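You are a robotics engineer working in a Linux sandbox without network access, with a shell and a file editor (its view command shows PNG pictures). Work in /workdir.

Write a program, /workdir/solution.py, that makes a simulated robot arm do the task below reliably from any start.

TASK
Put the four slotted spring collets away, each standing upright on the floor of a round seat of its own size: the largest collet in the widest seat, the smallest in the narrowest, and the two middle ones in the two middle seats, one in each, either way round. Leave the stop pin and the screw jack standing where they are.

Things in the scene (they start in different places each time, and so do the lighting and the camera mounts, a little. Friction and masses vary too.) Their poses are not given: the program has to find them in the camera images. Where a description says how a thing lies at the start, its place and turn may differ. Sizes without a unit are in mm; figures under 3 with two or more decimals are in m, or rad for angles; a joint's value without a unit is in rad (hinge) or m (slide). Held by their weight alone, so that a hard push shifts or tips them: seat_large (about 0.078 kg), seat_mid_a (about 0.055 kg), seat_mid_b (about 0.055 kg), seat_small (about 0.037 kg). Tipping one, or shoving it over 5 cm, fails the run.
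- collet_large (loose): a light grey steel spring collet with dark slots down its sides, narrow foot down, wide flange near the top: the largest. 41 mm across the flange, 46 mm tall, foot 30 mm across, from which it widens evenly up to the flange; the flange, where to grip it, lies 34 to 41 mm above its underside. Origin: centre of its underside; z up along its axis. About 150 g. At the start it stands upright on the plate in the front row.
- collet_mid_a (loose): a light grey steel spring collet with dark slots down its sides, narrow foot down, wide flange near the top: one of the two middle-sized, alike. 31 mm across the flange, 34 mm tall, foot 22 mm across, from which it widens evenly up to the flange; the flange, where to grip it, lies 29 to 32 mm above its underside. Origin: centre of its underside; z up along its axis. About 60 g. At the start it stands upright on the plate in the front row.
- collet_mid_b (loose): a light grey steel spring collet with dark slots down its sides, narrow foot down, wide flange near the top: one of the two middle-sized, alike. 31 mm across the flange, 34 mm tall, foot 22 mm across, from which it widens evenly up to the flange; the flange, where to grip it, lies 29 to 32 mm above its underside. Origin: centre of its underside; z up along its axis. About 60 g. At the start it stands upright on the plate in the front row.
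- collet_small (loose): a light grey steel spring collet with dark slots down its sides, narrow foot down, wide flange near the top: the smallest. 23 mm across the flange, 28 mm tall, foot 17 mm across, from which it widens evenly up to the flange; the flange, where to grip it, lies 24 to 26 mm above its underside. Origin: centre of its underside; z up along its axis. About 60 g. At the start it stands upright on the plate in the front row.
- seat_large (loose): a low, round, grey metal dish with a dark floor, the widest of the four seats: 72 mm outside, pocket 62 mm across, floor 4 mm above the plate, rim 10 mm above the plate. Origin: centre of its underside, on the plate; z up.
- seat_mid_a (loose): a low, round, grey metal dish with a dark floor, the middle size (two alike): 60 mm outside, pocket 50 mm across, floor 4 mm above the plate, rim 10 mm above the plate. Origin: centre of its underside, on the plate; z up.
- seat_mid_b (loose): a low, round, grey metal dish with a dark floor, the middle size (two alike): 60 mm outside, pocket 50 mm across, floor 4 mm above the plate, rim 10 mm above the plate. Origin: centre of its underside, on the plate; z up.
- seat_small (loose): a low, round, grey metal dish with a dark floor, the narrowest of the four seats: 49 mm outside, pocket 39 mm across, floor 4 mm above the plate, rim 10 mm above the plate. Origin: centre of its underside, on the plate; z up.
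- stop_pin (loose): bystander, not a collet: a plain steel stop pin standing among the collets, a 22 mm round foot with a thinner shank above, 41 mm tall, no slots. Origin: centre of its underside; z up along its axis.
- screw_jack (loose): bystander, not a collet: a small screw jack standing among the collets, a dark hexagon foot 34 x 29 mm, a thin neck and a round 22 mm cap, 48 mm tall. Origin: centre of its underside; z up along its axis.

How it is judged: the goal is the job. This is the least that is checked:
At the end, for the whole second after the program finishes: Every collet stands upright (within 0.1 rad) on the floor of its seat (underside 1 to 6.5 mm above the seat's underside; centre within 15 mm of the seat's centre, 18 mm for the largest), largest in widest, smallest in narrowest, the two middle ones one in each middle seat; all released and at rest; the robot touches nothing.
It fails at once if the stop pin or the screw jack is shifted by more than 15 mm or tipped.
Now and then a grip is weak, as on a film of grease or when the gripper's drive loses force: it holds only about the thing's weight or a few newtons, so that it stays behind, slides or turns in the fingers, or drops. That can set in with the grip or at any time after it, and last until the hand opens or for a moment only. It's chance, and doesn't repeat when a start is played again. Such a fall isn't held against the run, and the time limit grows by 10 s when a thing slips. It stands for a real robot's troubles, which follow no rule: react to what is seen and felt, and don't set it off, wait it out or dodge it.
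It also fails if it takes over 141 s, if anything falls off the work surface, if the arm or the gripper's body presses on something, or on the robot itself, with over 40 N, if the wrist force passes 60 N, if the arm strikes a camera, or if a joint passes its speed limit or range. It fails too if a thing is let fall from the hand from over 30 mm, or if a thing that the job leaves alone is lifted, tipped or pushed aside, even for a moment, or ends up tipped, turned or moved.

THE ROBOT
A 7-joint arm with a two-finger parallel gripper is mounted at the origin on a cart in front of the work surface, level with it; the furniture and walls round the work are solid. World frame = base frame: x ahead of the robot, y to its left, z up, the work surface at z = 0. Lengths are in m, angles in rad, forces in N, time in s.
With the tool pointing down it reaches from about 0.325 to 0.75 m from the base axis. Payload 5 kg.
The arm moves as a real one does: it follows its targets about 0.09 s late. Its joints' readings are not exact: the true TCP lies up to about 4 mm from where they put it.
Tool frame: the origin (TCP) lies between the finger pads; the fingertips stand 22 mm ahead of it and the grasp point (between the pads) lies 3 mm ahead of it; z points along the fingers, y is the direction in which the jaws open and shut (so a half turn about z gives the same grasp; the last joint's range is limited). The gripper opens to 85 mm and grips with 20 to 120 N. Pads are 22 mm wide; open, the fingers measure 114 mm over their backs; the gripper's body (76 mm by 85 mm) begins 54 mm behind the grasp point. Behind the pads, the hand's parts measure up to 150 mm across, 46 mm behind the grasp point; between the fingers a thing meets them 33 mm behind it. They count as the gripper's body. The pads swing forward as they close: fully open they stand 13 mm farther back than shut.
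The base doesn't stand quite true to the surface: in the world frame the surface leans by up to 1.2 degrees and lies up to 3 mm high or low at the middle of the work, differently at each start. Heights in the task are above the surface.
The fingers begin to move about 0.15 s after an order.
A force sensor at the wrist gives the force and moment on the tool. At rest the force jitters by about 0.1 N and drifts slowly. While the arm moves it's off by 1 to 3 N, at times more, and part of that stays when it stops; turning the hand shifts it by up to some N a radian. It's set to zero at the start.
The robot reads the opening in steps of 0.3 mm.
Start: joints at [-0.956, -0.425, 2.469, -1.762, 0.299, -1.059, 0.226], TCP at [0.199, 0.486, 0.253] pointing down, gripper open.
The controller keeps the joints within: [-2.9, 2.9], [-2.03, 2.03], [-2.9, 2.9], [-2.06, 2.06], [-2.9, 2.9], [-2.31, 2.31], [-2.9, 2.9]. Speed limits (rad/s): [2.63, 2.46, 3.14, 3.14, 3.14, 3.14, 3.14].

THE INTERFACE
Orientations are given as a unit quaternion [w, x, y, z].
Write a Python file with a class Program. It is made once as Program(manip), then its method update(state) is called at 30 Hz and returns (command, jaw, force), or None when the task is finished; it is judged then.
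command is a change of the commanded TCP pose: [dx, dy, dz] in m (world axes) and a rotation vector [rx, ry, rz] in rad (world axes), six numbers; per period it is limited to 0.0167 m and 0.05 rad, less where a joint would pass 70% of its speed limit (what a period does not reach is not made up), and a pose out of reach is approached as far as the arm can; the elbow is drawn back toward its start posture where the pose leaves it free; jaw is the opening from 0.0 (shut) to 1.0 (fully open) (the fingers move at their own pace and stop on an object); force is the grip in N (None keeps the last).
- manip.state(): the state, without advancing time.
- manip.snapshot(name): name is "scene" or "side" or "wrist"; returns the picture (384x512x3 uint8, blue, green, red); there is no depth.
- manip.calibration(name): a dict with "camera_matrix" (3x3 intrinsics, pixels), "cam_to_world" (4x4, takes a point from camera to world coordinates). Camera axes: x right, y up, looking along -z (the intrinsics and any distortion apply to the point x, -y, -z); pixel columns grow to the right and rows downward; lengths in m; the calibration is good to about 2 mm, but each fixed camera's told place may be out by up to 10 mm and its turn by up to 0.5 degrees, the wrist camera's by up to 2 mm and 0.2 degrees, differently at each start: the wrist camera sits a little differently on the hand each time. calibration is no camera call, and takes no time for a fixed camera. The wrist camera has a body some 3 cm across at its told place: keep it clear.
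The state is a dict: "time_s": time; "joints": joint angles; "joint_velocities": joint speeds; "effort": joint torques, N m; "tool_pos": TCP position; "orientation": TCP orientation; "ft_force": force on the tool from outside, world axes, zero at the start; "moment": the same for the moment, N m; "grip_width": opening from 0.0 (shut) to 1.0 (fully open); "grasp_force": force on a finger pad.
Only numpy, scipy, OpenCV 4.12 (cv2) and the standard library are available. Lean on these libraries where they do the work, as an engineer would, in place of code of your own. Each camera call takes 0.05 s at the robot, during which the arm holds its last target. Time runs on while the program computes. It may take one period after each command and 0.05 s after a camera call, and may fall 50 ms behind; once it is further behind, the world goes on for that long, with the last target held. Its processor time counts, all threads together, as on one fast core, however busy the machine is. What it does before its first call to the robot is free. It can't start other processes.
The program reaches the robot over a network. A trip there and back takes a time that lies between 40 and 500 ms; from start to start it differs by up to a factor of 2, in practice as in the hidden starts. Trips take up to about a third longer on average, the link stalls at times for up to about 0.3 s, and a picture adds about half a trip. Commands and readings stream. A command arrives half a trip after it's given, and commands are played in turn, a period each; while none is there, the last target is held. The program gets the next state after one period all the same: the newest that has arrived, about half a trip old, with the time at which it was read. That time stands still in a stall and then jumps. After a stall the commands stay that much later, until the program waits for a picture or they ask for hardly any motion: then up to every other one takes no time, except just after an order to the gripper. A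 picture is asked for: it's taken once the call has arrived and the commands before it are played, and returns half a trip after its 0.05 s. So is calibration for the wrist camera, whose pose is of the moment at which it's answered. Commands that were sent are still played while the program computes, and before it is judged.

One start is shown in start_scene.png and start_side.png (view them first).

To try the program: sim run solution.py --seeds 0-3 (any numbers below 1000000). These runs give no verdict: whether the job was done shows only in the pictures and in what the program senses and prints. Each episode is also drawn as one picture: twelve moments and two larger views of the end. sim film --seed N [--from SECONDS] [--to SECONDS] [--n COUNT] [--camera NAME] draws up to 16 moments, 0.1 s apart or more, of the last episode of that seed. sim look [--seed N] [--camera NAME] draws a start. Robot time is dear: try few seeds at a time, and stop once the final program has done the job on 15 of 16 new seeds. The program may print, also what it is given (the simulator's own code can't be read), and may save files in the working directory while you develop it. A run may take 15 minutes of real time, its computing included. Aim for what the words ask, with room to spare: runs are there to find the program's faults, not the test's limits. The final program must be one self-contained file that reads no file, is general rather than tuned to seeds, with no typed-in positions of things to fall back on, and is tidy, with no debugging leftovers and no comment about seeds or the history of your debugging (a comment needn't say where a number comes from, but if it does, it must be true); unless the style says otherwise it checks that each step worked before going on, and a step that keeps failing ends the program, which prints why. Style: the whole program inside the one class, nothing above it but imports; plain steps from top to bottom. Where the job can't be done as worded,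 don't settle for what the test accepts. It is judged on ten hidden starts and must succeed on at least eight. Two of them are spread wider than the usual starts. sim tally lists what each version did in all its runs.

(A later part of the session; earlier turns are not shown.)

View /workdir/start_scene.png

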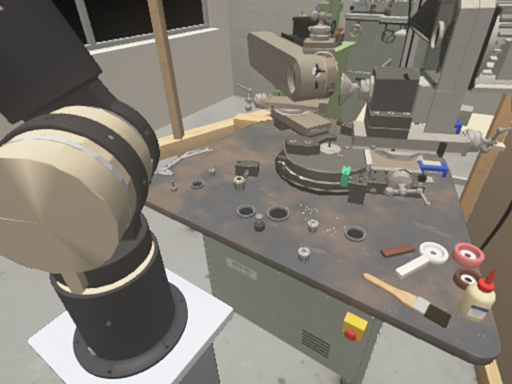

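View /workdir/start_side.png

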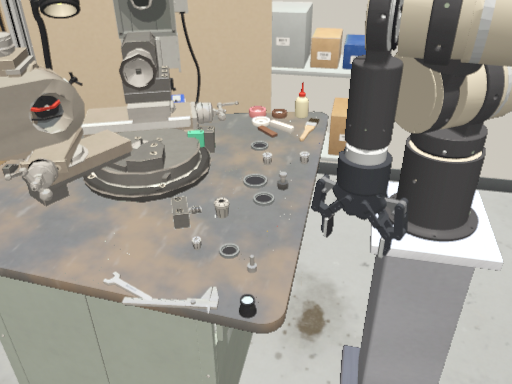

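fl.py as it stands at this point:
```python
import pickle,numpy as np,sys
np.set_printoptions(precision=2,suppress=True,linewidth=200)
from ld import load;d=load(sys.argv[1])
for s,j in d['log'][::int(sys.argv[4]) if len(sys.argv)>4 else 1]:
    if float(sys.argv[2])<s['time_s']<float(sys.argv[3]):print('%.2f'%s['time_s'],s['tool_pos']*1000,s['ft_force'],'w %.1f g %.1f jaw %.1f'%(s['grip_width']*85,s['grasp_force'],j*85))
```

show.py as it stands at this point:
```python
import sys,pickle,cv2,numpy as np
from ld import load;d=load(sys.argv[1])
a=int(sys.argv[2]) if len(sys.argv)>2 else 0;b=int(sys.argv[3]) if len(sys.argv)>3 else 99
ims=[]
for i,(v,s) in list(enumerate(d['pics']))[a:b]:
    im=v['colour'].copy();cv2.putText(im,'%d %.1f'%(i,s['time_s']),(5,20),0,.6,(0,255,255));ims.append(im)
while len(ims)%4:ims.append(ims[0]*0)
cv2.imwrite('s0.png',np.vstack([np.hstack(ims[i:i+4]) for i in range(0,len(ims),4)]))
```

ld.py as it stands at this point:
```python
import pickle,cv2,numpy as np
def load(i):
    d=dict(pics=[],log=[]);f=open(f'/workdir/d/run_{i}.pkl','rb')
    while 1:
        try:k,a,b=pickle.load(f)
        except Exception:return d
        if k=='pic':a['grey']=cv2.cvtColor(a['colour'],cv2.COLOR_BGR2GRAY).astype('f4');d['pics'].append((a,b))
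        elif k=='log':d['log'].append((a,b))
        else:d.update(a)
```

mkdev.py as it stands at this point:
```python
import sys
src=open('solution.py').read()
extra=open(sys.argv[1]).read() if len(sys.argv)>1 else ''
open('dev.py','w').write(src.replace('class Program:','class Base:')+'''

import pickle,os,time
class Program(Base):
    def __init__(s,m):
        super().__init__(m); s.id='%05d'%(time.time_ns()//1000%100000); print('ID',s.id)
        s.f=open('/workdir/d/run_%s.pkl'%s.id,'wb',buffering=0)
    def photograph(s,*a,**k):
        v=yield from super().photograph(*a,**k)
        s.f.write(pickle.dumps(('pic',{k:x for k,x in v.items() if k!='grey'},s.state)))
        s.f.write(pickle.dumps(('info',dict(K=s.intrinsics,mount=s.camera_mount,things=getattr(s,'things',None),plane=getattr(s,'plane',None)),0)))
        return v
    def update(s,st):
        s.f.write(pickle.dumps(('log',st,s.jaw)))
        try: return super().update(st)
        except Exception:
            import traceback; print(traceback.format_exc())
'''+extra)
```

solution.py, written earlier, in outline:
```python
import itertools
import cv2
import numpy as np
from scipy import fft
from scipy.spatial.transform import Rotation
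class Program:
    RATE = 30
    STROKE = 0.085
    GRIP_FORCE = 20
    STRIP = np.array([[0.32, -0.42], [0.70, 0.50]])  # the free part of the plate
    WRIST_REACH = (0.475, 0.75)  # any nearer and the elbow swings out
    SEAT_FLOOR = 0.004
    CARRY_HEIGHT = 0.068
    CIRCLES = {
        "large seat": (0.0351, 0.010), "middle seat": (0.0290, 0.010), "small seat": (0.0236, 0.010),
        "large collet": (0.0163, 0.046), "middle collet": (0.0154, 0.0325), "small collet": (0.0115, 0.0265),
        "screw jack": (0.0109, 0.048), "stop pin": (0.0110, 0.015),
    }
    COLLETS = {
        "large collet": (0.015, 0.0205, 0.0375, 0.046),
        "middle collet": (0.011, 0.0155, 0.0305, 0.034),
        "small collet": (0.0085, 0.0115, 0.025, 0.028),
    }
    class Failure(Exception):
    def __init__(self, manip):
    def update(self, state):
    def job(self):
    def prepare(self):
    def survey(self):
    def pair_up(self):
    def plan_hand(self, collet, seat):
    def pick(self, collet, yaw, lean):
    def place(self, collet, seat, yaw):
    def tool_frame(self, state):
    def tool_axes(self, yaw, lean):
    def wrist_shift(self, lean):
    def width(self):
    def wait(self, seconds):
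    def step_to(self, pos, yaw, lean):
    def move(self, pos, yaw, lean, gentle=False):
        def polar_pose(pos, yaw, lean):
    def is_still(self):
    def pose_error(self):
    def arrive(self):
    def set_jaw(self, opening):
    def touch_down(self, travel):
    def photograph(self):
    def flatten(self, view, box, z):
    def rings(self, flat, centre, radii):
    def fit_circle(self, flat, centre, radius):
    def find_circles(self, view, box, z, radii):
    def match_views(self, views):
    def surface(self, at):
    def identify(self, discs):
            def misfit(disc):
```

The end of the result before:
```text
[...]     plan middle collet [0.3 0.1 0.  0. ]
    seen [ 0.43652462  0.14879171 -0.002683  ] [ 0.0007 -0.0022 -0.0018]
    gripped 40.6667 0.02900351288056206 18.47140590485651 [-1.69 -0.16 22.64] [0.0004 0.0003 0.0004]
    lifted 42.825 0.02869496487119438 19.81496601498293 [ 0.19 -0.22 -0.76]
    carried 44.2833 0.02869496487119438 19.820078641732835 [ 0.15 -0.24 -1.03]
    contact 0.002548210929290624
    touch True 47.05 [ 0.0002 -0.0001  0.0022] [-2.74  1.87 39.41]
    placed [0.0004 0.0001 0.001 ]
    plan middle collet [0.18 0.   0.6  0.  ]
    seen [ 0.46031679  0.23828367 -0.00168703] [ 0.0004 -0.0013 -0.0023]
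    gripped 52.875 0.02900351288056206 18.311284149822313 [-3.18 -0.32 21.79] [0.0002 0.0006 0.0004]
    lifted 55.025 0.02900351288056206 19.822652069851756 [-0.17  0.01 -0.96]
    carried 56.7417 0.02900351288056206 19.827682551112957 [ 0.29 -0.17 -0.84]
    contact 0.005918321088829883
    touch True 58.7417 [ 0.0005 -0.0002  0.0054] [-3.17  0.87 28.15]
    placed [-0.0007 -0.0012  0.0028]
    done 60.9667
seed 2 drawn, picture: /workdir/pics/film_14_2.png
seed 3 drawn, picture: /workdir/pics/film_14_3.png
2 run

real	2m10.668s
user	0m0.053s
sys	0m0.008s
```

```bash
cd /workdir; python3 fl.py 44377 50.9 52.3 2; echo; python3 fl.py 44377 57.9 60.3; python3 show.py 44377 5 25
```

View /workdir/s0.png

```text
50.96 [515.45  44.61  45.72] [-0.24 -0.22 -0.12] w 62.9 g 0.0 jaw 63.0
51.02 [515.26  44.46  45.57] [-0.45 -0.18  0.11] w 62.9 g 0.0 jaw 0.0
51.09 [515.2   44.42  45.55] [-0.27  0.32  0.  ] w 62.9 g 0.0 jaw 0.0
51.16 [515.21  44.45  45.62] [-0.14  0.05 -0.12] w 62.9 g 0.0 jaw 0.0
51.23 [515.24  44.5   45.72] [-0.23  0.13 -0.05] w 62.9 g 0.0 jaw 0.0
51.29 [515.27  44.54  45.81] [-0.19 -0.06  0.08] w 62.9 g 0.0 jaw 0.0
51.36 [515.29  44.55  45.86] [-0.18  0.04 -0.1 ] w 62.9 g 0.0 jaw 0.0
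51.42 [515.28  44.54  45.86] [-0.    0.02 -0.15] w 61.7 g 0.0 jaw 0.0
51.49 [515.26  44.53  45.83] [-0.26  0.1   0.23] w 52.5 g 0.0 jaw 0.0
51.56 [515.24  44.5   45.8 ] [-0.11  0.1  -0.18] w 42.6 g 0.0 jaw 0.0
51.62 [515.25  44.47  45.86] [-1.2   1.32  9.24] w 39.5 g 19.0 jaw 0.0
51.69 [515.27  44.49  45.91] [-1.   -0.14  4.59] w 39.5 g 19.6 jaw 0.0
51.76 [515.26  44.5   45.91] [-1.   -0.06  5.32] w 39.5 g 19.6 jaw 0.0
51.83 [515.26  44.49  45.9 ] [-0.86  0.22  5.49] w 39.5 g 19.7 jaw 0.0
51.89 [515.26  44.48  45.9 ] [-1.14  0.21  5.83] w 39.5 g 19.7 jaw 0.0
51.96 [515.26  44.48  45.9 ] [-1.03  0.21  6.31] w 39.5 g 19.7 jaw 0.0
52.02 [515.26  44.48  45.9 ] [-1.18  0.21  5.94] w 39.5 g 19.7 jaw 0.0

57.91 [ 455.21 -125.7    51.12] [-0.38 -0.26 -1.12] w 39.5 g 20.4 jaw 0.0
57.94 [ 455.2  -125.61   50.94] [ 0.02 -0.22 -1.19] w 39.5 g 20.4 jaw 0.0
57.98 [ 455.19 -125.5    50.76] [-0.71 -0.09 -1.31] w 39.5 g 20.4 jaw 0.0
58.01 [ 455.17 -125.39   50.59] [-0.75 -0.13 -1.43] w 39.5 g 20.4 jaw 0.0
58.04 [ 455.13 -125.3    50.45] [-0.42 -0.28 -1.5 ] w 39.5 g 20.4 jaw 0.0
58.08 [ 455.13 -125.24   50.32] [-0.16 -0.1  -1.45] w 39.5 g 20.4 jaw 0.0
58.11 [ 455.16 -125.19   50.21] [-0.54  0.04 -1.4 ] w 39.5 g 20.4 jaw 0.0
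58.14 [ 455.17 -125.17   50.09] [-0.24  0.31 -1.32] w 39.5 g 20.4 jaw 0.0
58.17 [ 455.19 -125.18   49.97] [-0.09 -0.01 -1.6 ] w 39.5 g 20.4 jaw 0.0
58.21 [ 455.19 -125.21   49.85] [-0.37  0.22 -1.46] w 39.5 g 20.4 jaw 0.0
58.24 [ 455.18 -125.28   49.73] [-0.21  0.   -1.22] w 39.5 g 20.4 jaw 0.0
58.27 [ 455.15 -125.35   49.6 ] [-0.41 -0.43 -1.33] w 39.5 g 20.4 jaw 0.0
58.31 [ 455.13 -125.43   49.47] [-0.33  0.24 -1.31] w 39.5 g 20.4 jaw 0.0
58.34 [ 455.1  -125.51   49.33] [-0.23 -0.38 -1.2 ] w 39.5 g 20.4 jaw 0.0
58.38 [ 455.08 -125.58   49.2 ] [-0.27 -0.27 -1.33] w 39.5 g 20.4 jaw 0.0
58.41 [ 455.06 -125.64   49.06] [-0.   -0.17 -1.21] w 39.5 g 20.4 jaw 0.0
58.44 [ 455.04 -125.69   48.92] [-0.06 -0.18 -1.24] w 39.5 g 20.4 jaw 0.0
58.48 [ 455.03 -125.7    48.78] [-0.24 -0.29 -1.39] w 39.5 g 20.4 jaw 0.0
58.50 [ 455.02 -125.72   48.67] [-0.1  -0.4  -1.52] w 39.5 g 20.4 jaw 0.0
58.53 [ 455.02 -125.73   48.54] [-0.37 -0.22 -1.13] w 39.5 g 20.4 jaw 0.0
58.58 [ 455.01 -125.73   48.36] [ 0.04  0.11 -1.28] w 39.5 g 20.4 jaw 0.0
58.61 [ 455.02 -125.73   48.23] [-0.1   0.14 -1.08] w 39.5 g 20.4 jaw 0.0
58.64 [ 455.02 -125.72   48.09] [ 0.16  0.32 -1.06] w 39.5 g 20.4 jaw 0.0
58.67 [ 455.02 -125.71   47.96] [-0.08  0.08 -1.12] w 39.5 g 20.4 jaw 0.0
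58.71 [ 455.02 -125.72   47.83] [-0.28  0.2  -1.01] w 39.5 g 20.4 jaw 0.0
58.74 [ 455.02 -125.71   47.7 ] [-0.31  0.   -1.59] w 39.5 g 20.4 jaw 0.0
58.77 [ 455.03 -125.71   47.57] [-0.48  0.07 -1.43] w 39.5 g 20.4 jaw 0.0
58.81 [ 455.02 -125.71   47.44] [-0.59  0.16 -1.01] w 39.5 g 20.4 jaw 0.0
58.83 [ 455.03 -125.72   47.35] [-0.46  0.45  6.81] w 39.5 g 21.0 jaw 0.0
58.88 [ 455.05 -125.74   47.25] [-1.45  1.69 16.71] w 39.5 g 21.6 jaw 0.0
58.91 [ 455.09 -125.76   47.2 ] [-2.34  2.21 22.03] w 39.5 g 22.0 jaw 0.0
58.94 [ 455.11 -125.77   47.16] [-2.77  2.37 25.97] w 39.5 g 22.2 jaw 0.0
58.97 [ 455.12 -125.77   47.12] [-3.18  2.66 28.84] w 39.5 g 22.4 jaw 0.0
59.01 [ 455.15 -125.78   47.06] [-3.72  3.08 33.1 ] w 39.5 g 22.7 jaw 0.0
59.04 [ 455.17 -125.78   47.  ] [-4.42  2.91 37.74] w 39.5 g 23.0 jaw 0.0
59.07 [ 455.18 -125.79   46.96] [-4.72  3.4  40.53] w 39.5 g 23.2 jaw 0.0
59.11 [ 455.22 -125.8    46.89] [-5.11  3.59 45.72] w 39.5 g 23.6 jaw 0.0
59.14 [ 455.25 -125.85   46.81] [-4.29  3.61 33.4 ] w 39.5 g 22.5 jaw 0.0
59.17 [ 455.26 -125.83   46.69] [-5.18  3.71 42.8 ] w 39.5 g 23.5 jaw 0.0
59.21 [ 455.24 -125.81   46.56] [-3.84  2.74 33.49] w 39.5 g 23.0 jaw 55.0
59.24 [ 455.27 -125.82   46.47] [-4.23  3.12 40.61] w 39.5 g 23.4 jaw 55.0
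59.27 [ 455.27 -125.83   46.44] [-4.01  3.79 42.93] w 39.5 g 23.5 jaw 55.0
59.31 [ 455.29 -125.82   46.43] [-4.53  3.59 43.48] w 39.5 g 23.5 jaw 55.0
59.34 [ 455.29 -125.82   46.43] [-4.78  3.61 43.17] w 39.5 g 23.6 jaw 55.0
59.38 [ 455.29 -125.82   46.43] [-4.76  3.25 43.12] w 39.5 g 23.5 jaw 55.0
59.41 [ 455.3  -125.82   46.44] [-4.82  2.95 42.18] w 39.5 g 23.5 jaw 55.0
59.44 [ 455.31 -125.81   46.46] [-5.05  2.65 40.44] w 39.5 g 23.3 jaw 55.0
59.48 [ 455.32 -125.8    46.48] [-5.04  2.18 38.78] w 39.5 g 23.2 jaw 55.0
59.51 [ 455.32 -125.8    46.49] [-5.3   1.81 37.45] w 39.5 g 23.1 jaw 55.0
59.54 [ 455.34 -125.79   46.5 ] [-5.28  1.64 37.02] w 39.5 g 23.1 jaw 55.0
59.58 [ 455.32 -125.79   46.49] [-5.09  1.72 36.93] w 39.5 g 23.1 jaw 55.0
59.61 [ 455.32 -125.77   46.45] [0.19 0.01 0.08] w 40.7 g 0.0 jaw 55.0
59.64 [ 455.32 -125.79   46.45] [-0.14 -0.32  0.65] w 45.4 g 0.0 jaw 55.0
59.67 [ 455.32 -125.78   46.44] [-0.13  0.06  0.1 ] w 50.3 g 0.0 jaw 55.0
59.71 [ 455.32 -125.78   46.44] [-0.31  0.17  0.25] w 54.3 g 0.0 jaw 55.0
59.74 [ 455.32 -125.78   46.44] [-0.44 -0.05 -0.14] w 54.9 g 0.0 jaw 55.0
59.77 [ 455.31 -125.78   46.44] [-0.25  0.26 -0.03] w 54.9 g 0.0 jaw 55.0
59.81 [ 455.31 -125.79   46.44] [-0.1   0.05 -0.01] w 54.9 g 0.0 jaw 55.0
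59.84 [ 455.32 -125.78   46.44] [-0.21 -0.02  0.1 ] w 54.9 g 0.0 jaw 55.0
59.88 [ 455.31 -125.78   46.44] [ 0.03 -0.05  0.19] w 54.9 g 0.0 jaw 55.0
59.91 [ 455.32 -125.78   46.44] [-0.11 -0.07 -0.03] w 54.9 g 0.0 jaw 55.0
59.94 [ 455.31 -125.79   46.44] [-0.24  0.24 -0.04] w 54.9 g 0.0 jaw 55.0
59.98 [ 455.31 -125.78   46.44] [-0.21  0.08 -0.02] w 54.9 g 0.0 jaw 55.0
60.01 [ 455.32 -125.78   46.44] [-0.13  0.02  0.05] w 54.9 g 0.0 jaw 55.0
60.04 [ 455.31 -125.78   46.44] [-0.08 -0.02  0.17] w 54.9 g 0.0 jaw 55.0
60.08 [ 455.31 -125.78   46.44] [-0.41  0.14  0.01] w 54.9 g 0.0 jaw 55.0
60.11 [ 455.32 -125.79   46.44] [-0.02 -0.13  0.31] w 54.9 g 0.0 jaw 55.0
60.14 [ 455.31 -125.78   46.44] [-0.02 -0.07 -0.03] w 54.9 g 0.0 jaw 55.0
60.17 [ 455.3  -125.77   46.44] [-0.4   0.18  0.03] w 54.9 g 0.0 jaw 55.0
60.21 [ 455.26 -125.74   46.43] [-0.04  0.03  0.42] w 54.9 g 0.0 jaw 55.0
60.24 [ 455.21 -125.72   46.42] [-0.44 -0.2   0.17] w 54.9 g 0.0 jaw 55.0
60.27 [ 455.17 -125.7    46.42] [-0.24 -0.1   0.07] w 54.9 g 0.0 jaw 55.0
```

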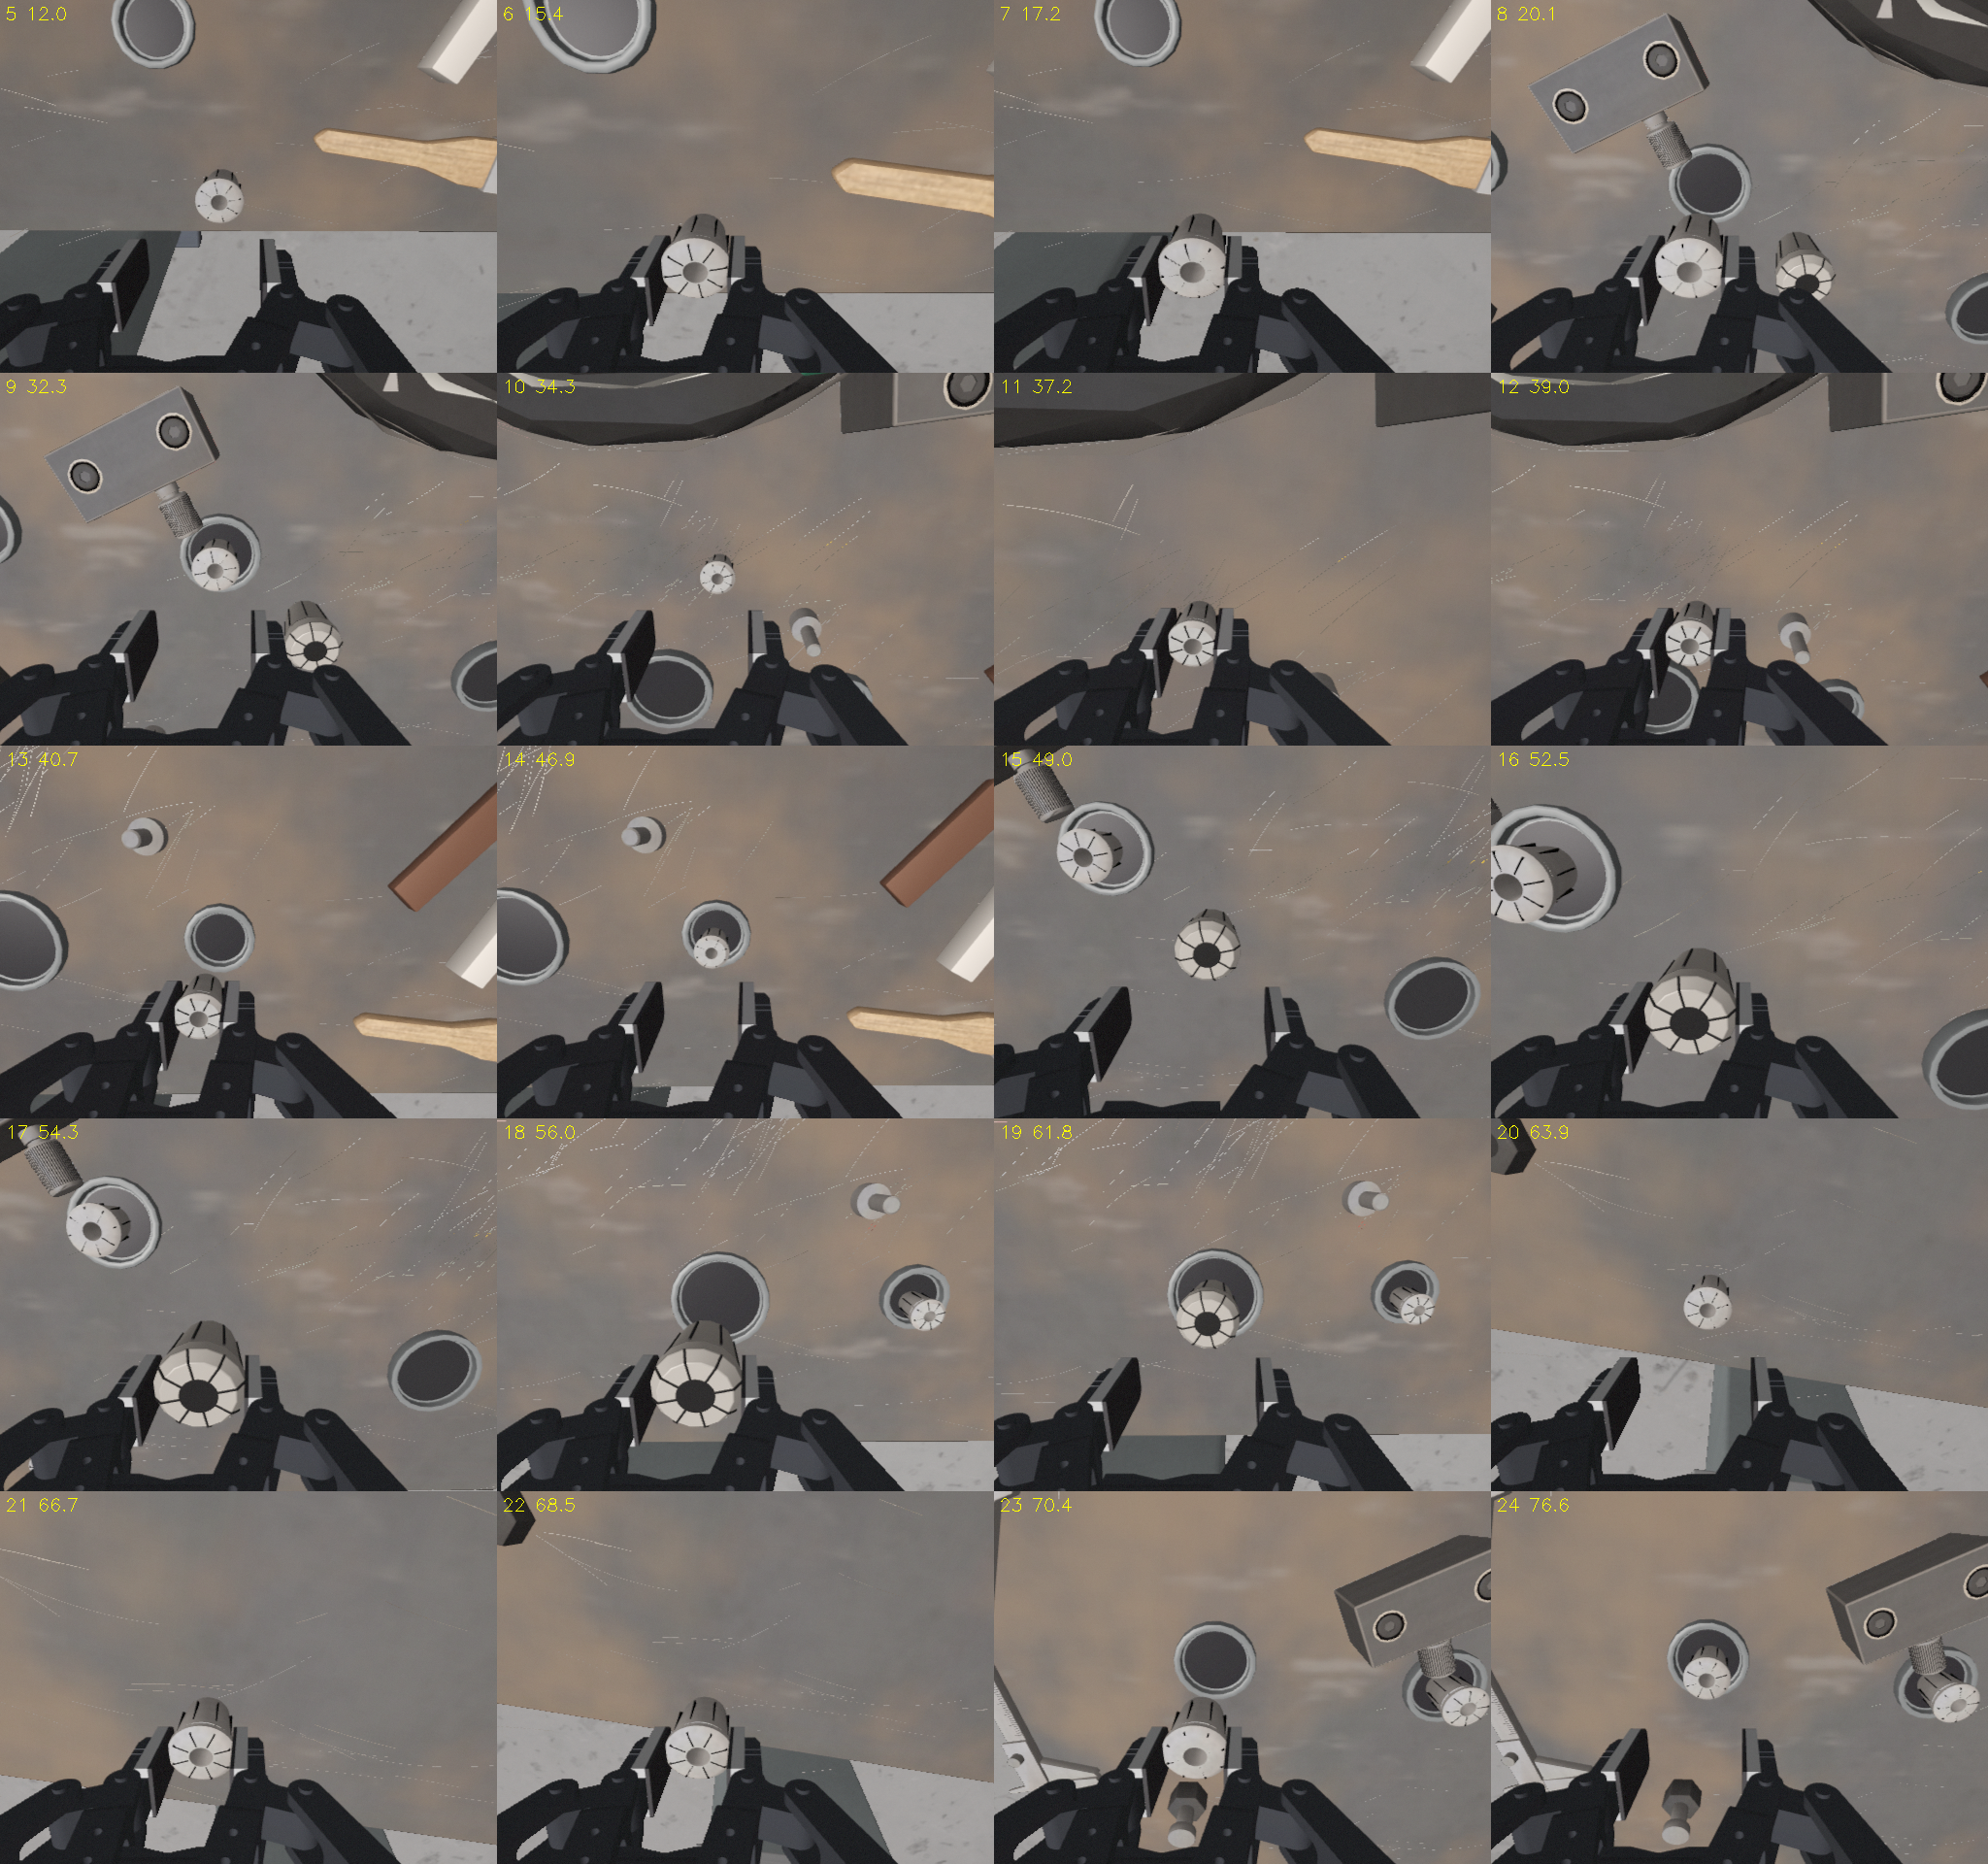

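```bash
cd /workdir; cat > cal.py <<'E'
from ld import *
from solution import Program
np.set_printoptions(precision=1,suppress=True,linewidth=200)
for i,order in (('44377','middle small large middle'),('06138','large small middle middle')):
    d=load(i);P=Program(None);P.intrinsics=d['K'];P.plane=d['plane']
    for k,size in enumerate(order.split()):
        pics=d['pics'][5+5*k:10+5*k]
        kind=size+' collet';hold=P.COLLETS[kind][2]+.009
        def find(v,kind,near):
            r,h=P.CIRCLES[kind]
            cs=P.find_circles(v,near[:2]+np.array([[-.06],[.06]]),near[2]+h,[r])
            cs=[(c['share'],c['eye']+c['ray']*r/c['size']-[0,0,h]) for c in cs]
            cs=[c for c in cs if np.linalg.norm(c[1]-near)<.015]
            return max(cs,key=lambda c:c[0]) if cs else (0,near*np.nan)
        g=pics[1][1]['tool_pos'];c=pics[3][1]['tool_pos']
        zc=[s['tool_pos'][2] for s,j in d['log'] if s['time_s']>pics[3][1]['time_s'] and s['ft_force'][2]>3][0]
        q0,b=find(pics[0][0],kind,g-[0,0,hold])
        out=[size,'hover %.2f'%q0,(b-g)*1e3]
        for j in (1,2,3):
            t=pics[j][1]['tool_pos'];q,h=find(pics[j][0],kind,t-[0,0,hold]);out+=['%.2f'%q,(h-t)*1e3]
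        qs,s=find(pics[3][0],size+' seat',c-[0,0,hold+.072])
        print(*out,'seat %.2f'%qs,(s-c)[:2]*1e3,'err inhand %.1f'%((zc-(c[2]+s[2]+.004-h[2]))*1e3),'err hover %.1f'%((zc-(s[2]+.004+g[2]-b[2]))*1e3))
E
python3 cal.py
```

```text
middle hover 0.99 [ -0.2  -0.  -36.6] 0.00 [nan nan nan] 0.59 [  0.7  -0.2 -37.8] 0.68 [  1.5  -0.5 -36.4] seat 0.79 [ 1.6 -0.6] err inhand -2.0 err hover -2.2
small hover 0.97 [ -0.4   0.1 -30. ] 0.66 [  0.1  -0.4 -31. ] 0.00 [nan nan nan] 0.65 [  0.2  -0.4 -31. ] seat 0.91 [ 4.3 -2.1] err inhand -1.7 err hover -0.8
large hover 0.86 [ -0.5   0.  -46. ] 0.72 [  0.1  -0.7 -45.9] 0.73 [  0.2  -0.7 -45.9] 0.77 [  0.1  -0.7 -46. ] seat 0.81 [ 1.6 -3.5] err inhand 0.1 err hover 0.1
middle hover 0.95 [ -1.7  -0.4 -43.1] 0.68 [ -0.7  -0.8 -42.9] 0.00 [nan nan nan] 0.56 [ -1.1  -0.6 -43.6] seat 0.86 [-0.6 -2.1] err inhand 1.1 err hover 1.6
large hover 0.84 [ -0.5   0.1 -45.8] 0.77 [  1.2  -0.3 -43.3] 0.74 [  1.2  -0.3 -43.7] 0.82 [  1.3  -0.4 -46.1] seat 0.68 [ 0.3 -0.1] err inhand 1.1 err hover 1.3
small hover 0.98 [ -1.   -0.4 -32.5] 0.58 [ -1.5  -0.4 -33.6] 0.60 [ -1.7  -0.5 -34.1] 0.57 [ -2.    0.  -34.6] seat 0.66 [-1.2 -1.6] err inhand 4.0 err hover 6.0
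middle hover 0.98 [ -1.2  -0.3 -41.5] 0.67 [ -0.9  -0.4 -42.2] 0.66 [ -1.2  -0.3 -42.8] 0.65 [ -1.3  -0.3 -43. ] seat 0.83 [ 0.4 -5.1] err inhand -2.2 err hover -0.8
middle hover 0.99 [ -0.1  -0.5 -42. ] 0.72 [ -0.3  -0.5 -42.9] 0.72 [ -0.3  -0.6 -43.4] 0.72 [ -0.5  -0.3 -43.3] seat 0.67 [ 2.1 -5.4] err inhand -0.6 err hover 0.7
```

```bash
cd /workdir; cat > x1.py <<'E'
    def job(s):
        s.prepare(); yield from s.survey(); s.CARRY_HEIGHT=0.012
        for n,kind in enumerate(('large collet','small collet','middle collet')):
            c=[t for t in s.things if t['kind']==kind][0]
            lean,yaw,_=s.plan_hand(c,c)
            yield from s.pick(c,yaw,lean)
            w=s.width()
            for k in range(-6,16):
                s.jaw=(w+k*0.0001)/s.STROKE
                yield from s.wait(0.45)
                print('%.1f:%.1f,%.1f'%(k*.1,s.width()*1e3,s.state['grasp_force']),end=' ')
                if s.state['grasp_force']<0.5:break
            print()
            s.jaw=0.7; yield from s.wait(1)
            yield from s.move(s.pos+[0,0,.06],yaw,lean)
            yield from s.pick(c,yaw,lean)
            p=s.pos.copy()
            yield from s.move(p+[0,0,.06],yaw,lean)
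            yaw=(1.0,0.3,-0.6)[n]
            yield from s.move(p+[0,0,.06],yaw,0.75)
            yield from s.move(p+[0,0,.0],yaw,0.75,gentle=True)
            yield from s.wait(.3)
            yield from s.set_jaw(0.07)
            yield from s.move(p+[0,0,.1],yaw,0.75)
            yield from s.move(np.r_[c['at'],.12],0,0.1)
            yield from s.photograph()
            yield from s.move(np.r_[c['at'],.12],1.2,0.3)
            yield from s.photograph()
            yield from s.move(np.r_[c['at'],.12],0,0.1)
        s.jaw=0
        for y in np.linspace(0.39, -0.27, 5):
            yield from s.move([0.515, y, 0.29], 0, 0)
            yield from s.photograph()
E
python3 mkdev.py x1.py; time sim run dev.py --seeds 3
```

```text
seed 3: ran (114.23 s, 0.33 s of it while the program computed)
  peaks (forces smoothed over 0.04 s; joint_speed as a share of its limit): {'wrist_N': 28.48, 'joint_speed': 0.65}
  printed:
    ID 20380
    retake
    large seat [0.5471 0.2923] 0.87 -0.0002
    middle seat [0.57   0.0106] 0.8 -0.0005
    middle seat [ 4.546e-01 -2.000e-04] 0.26 0.0001
    small seat [ 0.4827 -0.1238] 0.68 -0.0007
    large collet [ 0.5008 -0.2211] 0.92 0.0011
    middle collet [0.4359 0.151 ] 0.23 -0.0001
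    middle collet [0.4599 0.2396] 0.3 0.0002
    small collet [ 0.43   -0.1675] 0.53 0.0001
    screw jack [ 0.3896 -0.2232] 0.22 -0.0008
    stop pin [0.4728 0.3143] 1.93 0.0007
    [-0.00330532  0.00243115  0.01691637] 8.9
    plan large collet [0. 0. 0. 0.]
    seen [ 0.50222788 -0.22289387 -0.00600995] [ 0.0014 -0.0018  0.001 ]
    gripped 12.3583 0.03949414519906323 17.730252805631608 [-4.12  1.08 26.56] [ 0.0005 -0.0002  0.0005]
    lifted 13.9083 0.03949414519906323 20.360538916429505 [ 0.12 -0.08 -1.78]
    -0.6:39.5,20.4 -0.5:39.5,20.4 -0.4:39.5,20.4 -0.3:39.5,20.4 -0.2:39.5,20.4 -0.1:39.5,19.6 0.0:39.5,17.4 0.1:39.8,15.3 0.2:39.8,13.3 0.3:39.8,11.4 0.4:39.8,9.6 0.5:40.1,7.9 0.6:40.1,6.4 0.7:40.1,5.0 0.8:40.4,3.7 0.9:40.4,2.6 1.0:40.4,1.7 1.1:40.7,0.9 1.2:40.7,0.1 
    seen [ 0.50239839 -0.22256908 -0.00392866] [ 0.0016 -0.0014  0.0031]
    gripped 26.9667 0.03949414519906323 17.99204917915631 [-4.52  3.47 27.68] [ 0.0007 -0.0001  0.0006]
    lifted 28.5083 0.03949414519906323 20.361646057572216 [ 0.23  0.36 -1.58]
    plan small collet [0.29 0.05 0.3  0.3 ]
    retake
    seen [ 0.43189017 -0.16972361 -0.00505122] [ 0.0019 -0.0022  0.0013]
    gripped 43.4 0.020981264637002343 19.133670761366375 [-1.21  1.21 21.96] [0.0005 0.     0.0003]
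    lifted 44.95 0.020981264637002343 19.586443491862155 [-0.1  -0.38 -0.57]
    -0.6:21.0,19.6 -0.5:21.0,19.6 -0.4:21.0,19.6 -0.3:21.0,19.6 -0.2:21.0,19.6 -0.1:21.0,19.0 0.0:21.0,17.2 0.1:21.3,15.5 0.2:21.3,13.8 0.3:21.3,12.3 0.4:21.3,10.7 0.5:21.6,9.3 0.6:21.6,8.0 0.7:21.6,6.7 0.8:21.9,5.6 0.9:21.9,4.5 1.0:21.9,3.6 1.1:22.2,2.7 1.2:22.2,2.0 1.3:22.2,1.3 1.4:22.5,0.8 1.5:22.5,0.4 
    seen [ 0.42788575 -0.17041442 -0.00490338] [-0.0021 -0.0029  0.0014]
    gripped 59.5417 0.020981264637002343 19.08118980762083 [-1.07  2.68 22.22] [0.0005 0.0001 0.0003]
    lifted 61.0917 0.020981264637002343 19.586933765094727 [ 0.32 -0.02  0.18]
    plan middle collet [0.15 0.05 0.   0.  ]
    seen [ 0.43812857  0.14991892 -0.002362  ] [ 0.0022 -0.0011 -0.0015]
    gripped 75.9417 0.02900351288056206 18.64624684327282 [-1.52  2.25 17.02] [0.0003 0.0002 0.0004]
    lifted 77.4917 0.02869496487119438 19.810758493258618 [ 0.12 -0.   -0.8 ]
    -0.6:28.7,19.8 -0.5:28.7,19.8 -0.4:28.7,19.8 -0.3:28.7,19.8 -0.2:28.7,19.8 -0.1:28.7,19.8 0.0:28.7,19.8 0.1:29.0,18.9 0.2:29.0,17.2 0.3:29.0,15.6 0.4:29.0,14.0 0.5:29.3,12.5 0.6:29.3,11.0 0.7:29.3,11.0 0.8:29.3,9.6 0.9:29.6,8.3 1.0:29.6,7.1 1.1:29.6,5.9 1.2:29.9,4.9 1.3:29.9,3.9 1.4:29.9,3.0 1.5:30.2,2.2 
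    seen [ 0.43681653  0.1449594  -0.00260132] [ 0.0009 -0.006  -0.0017]
    gripped 92.05 0.02900351288056206 18.662000778713264 [-0.77  0.79 16.02] [0.0003 0.0002 0.0004]
    lifted 93.5833 0.02869496487119438 19.811176614771284 [-0.07 -0.26 -0.72]
    retake
seed 3 drawn, picture: /workdir/pics/film_15_3.png
1 run

real	4m29.419s
user	0m0.043s
sys	0m0.023s
```

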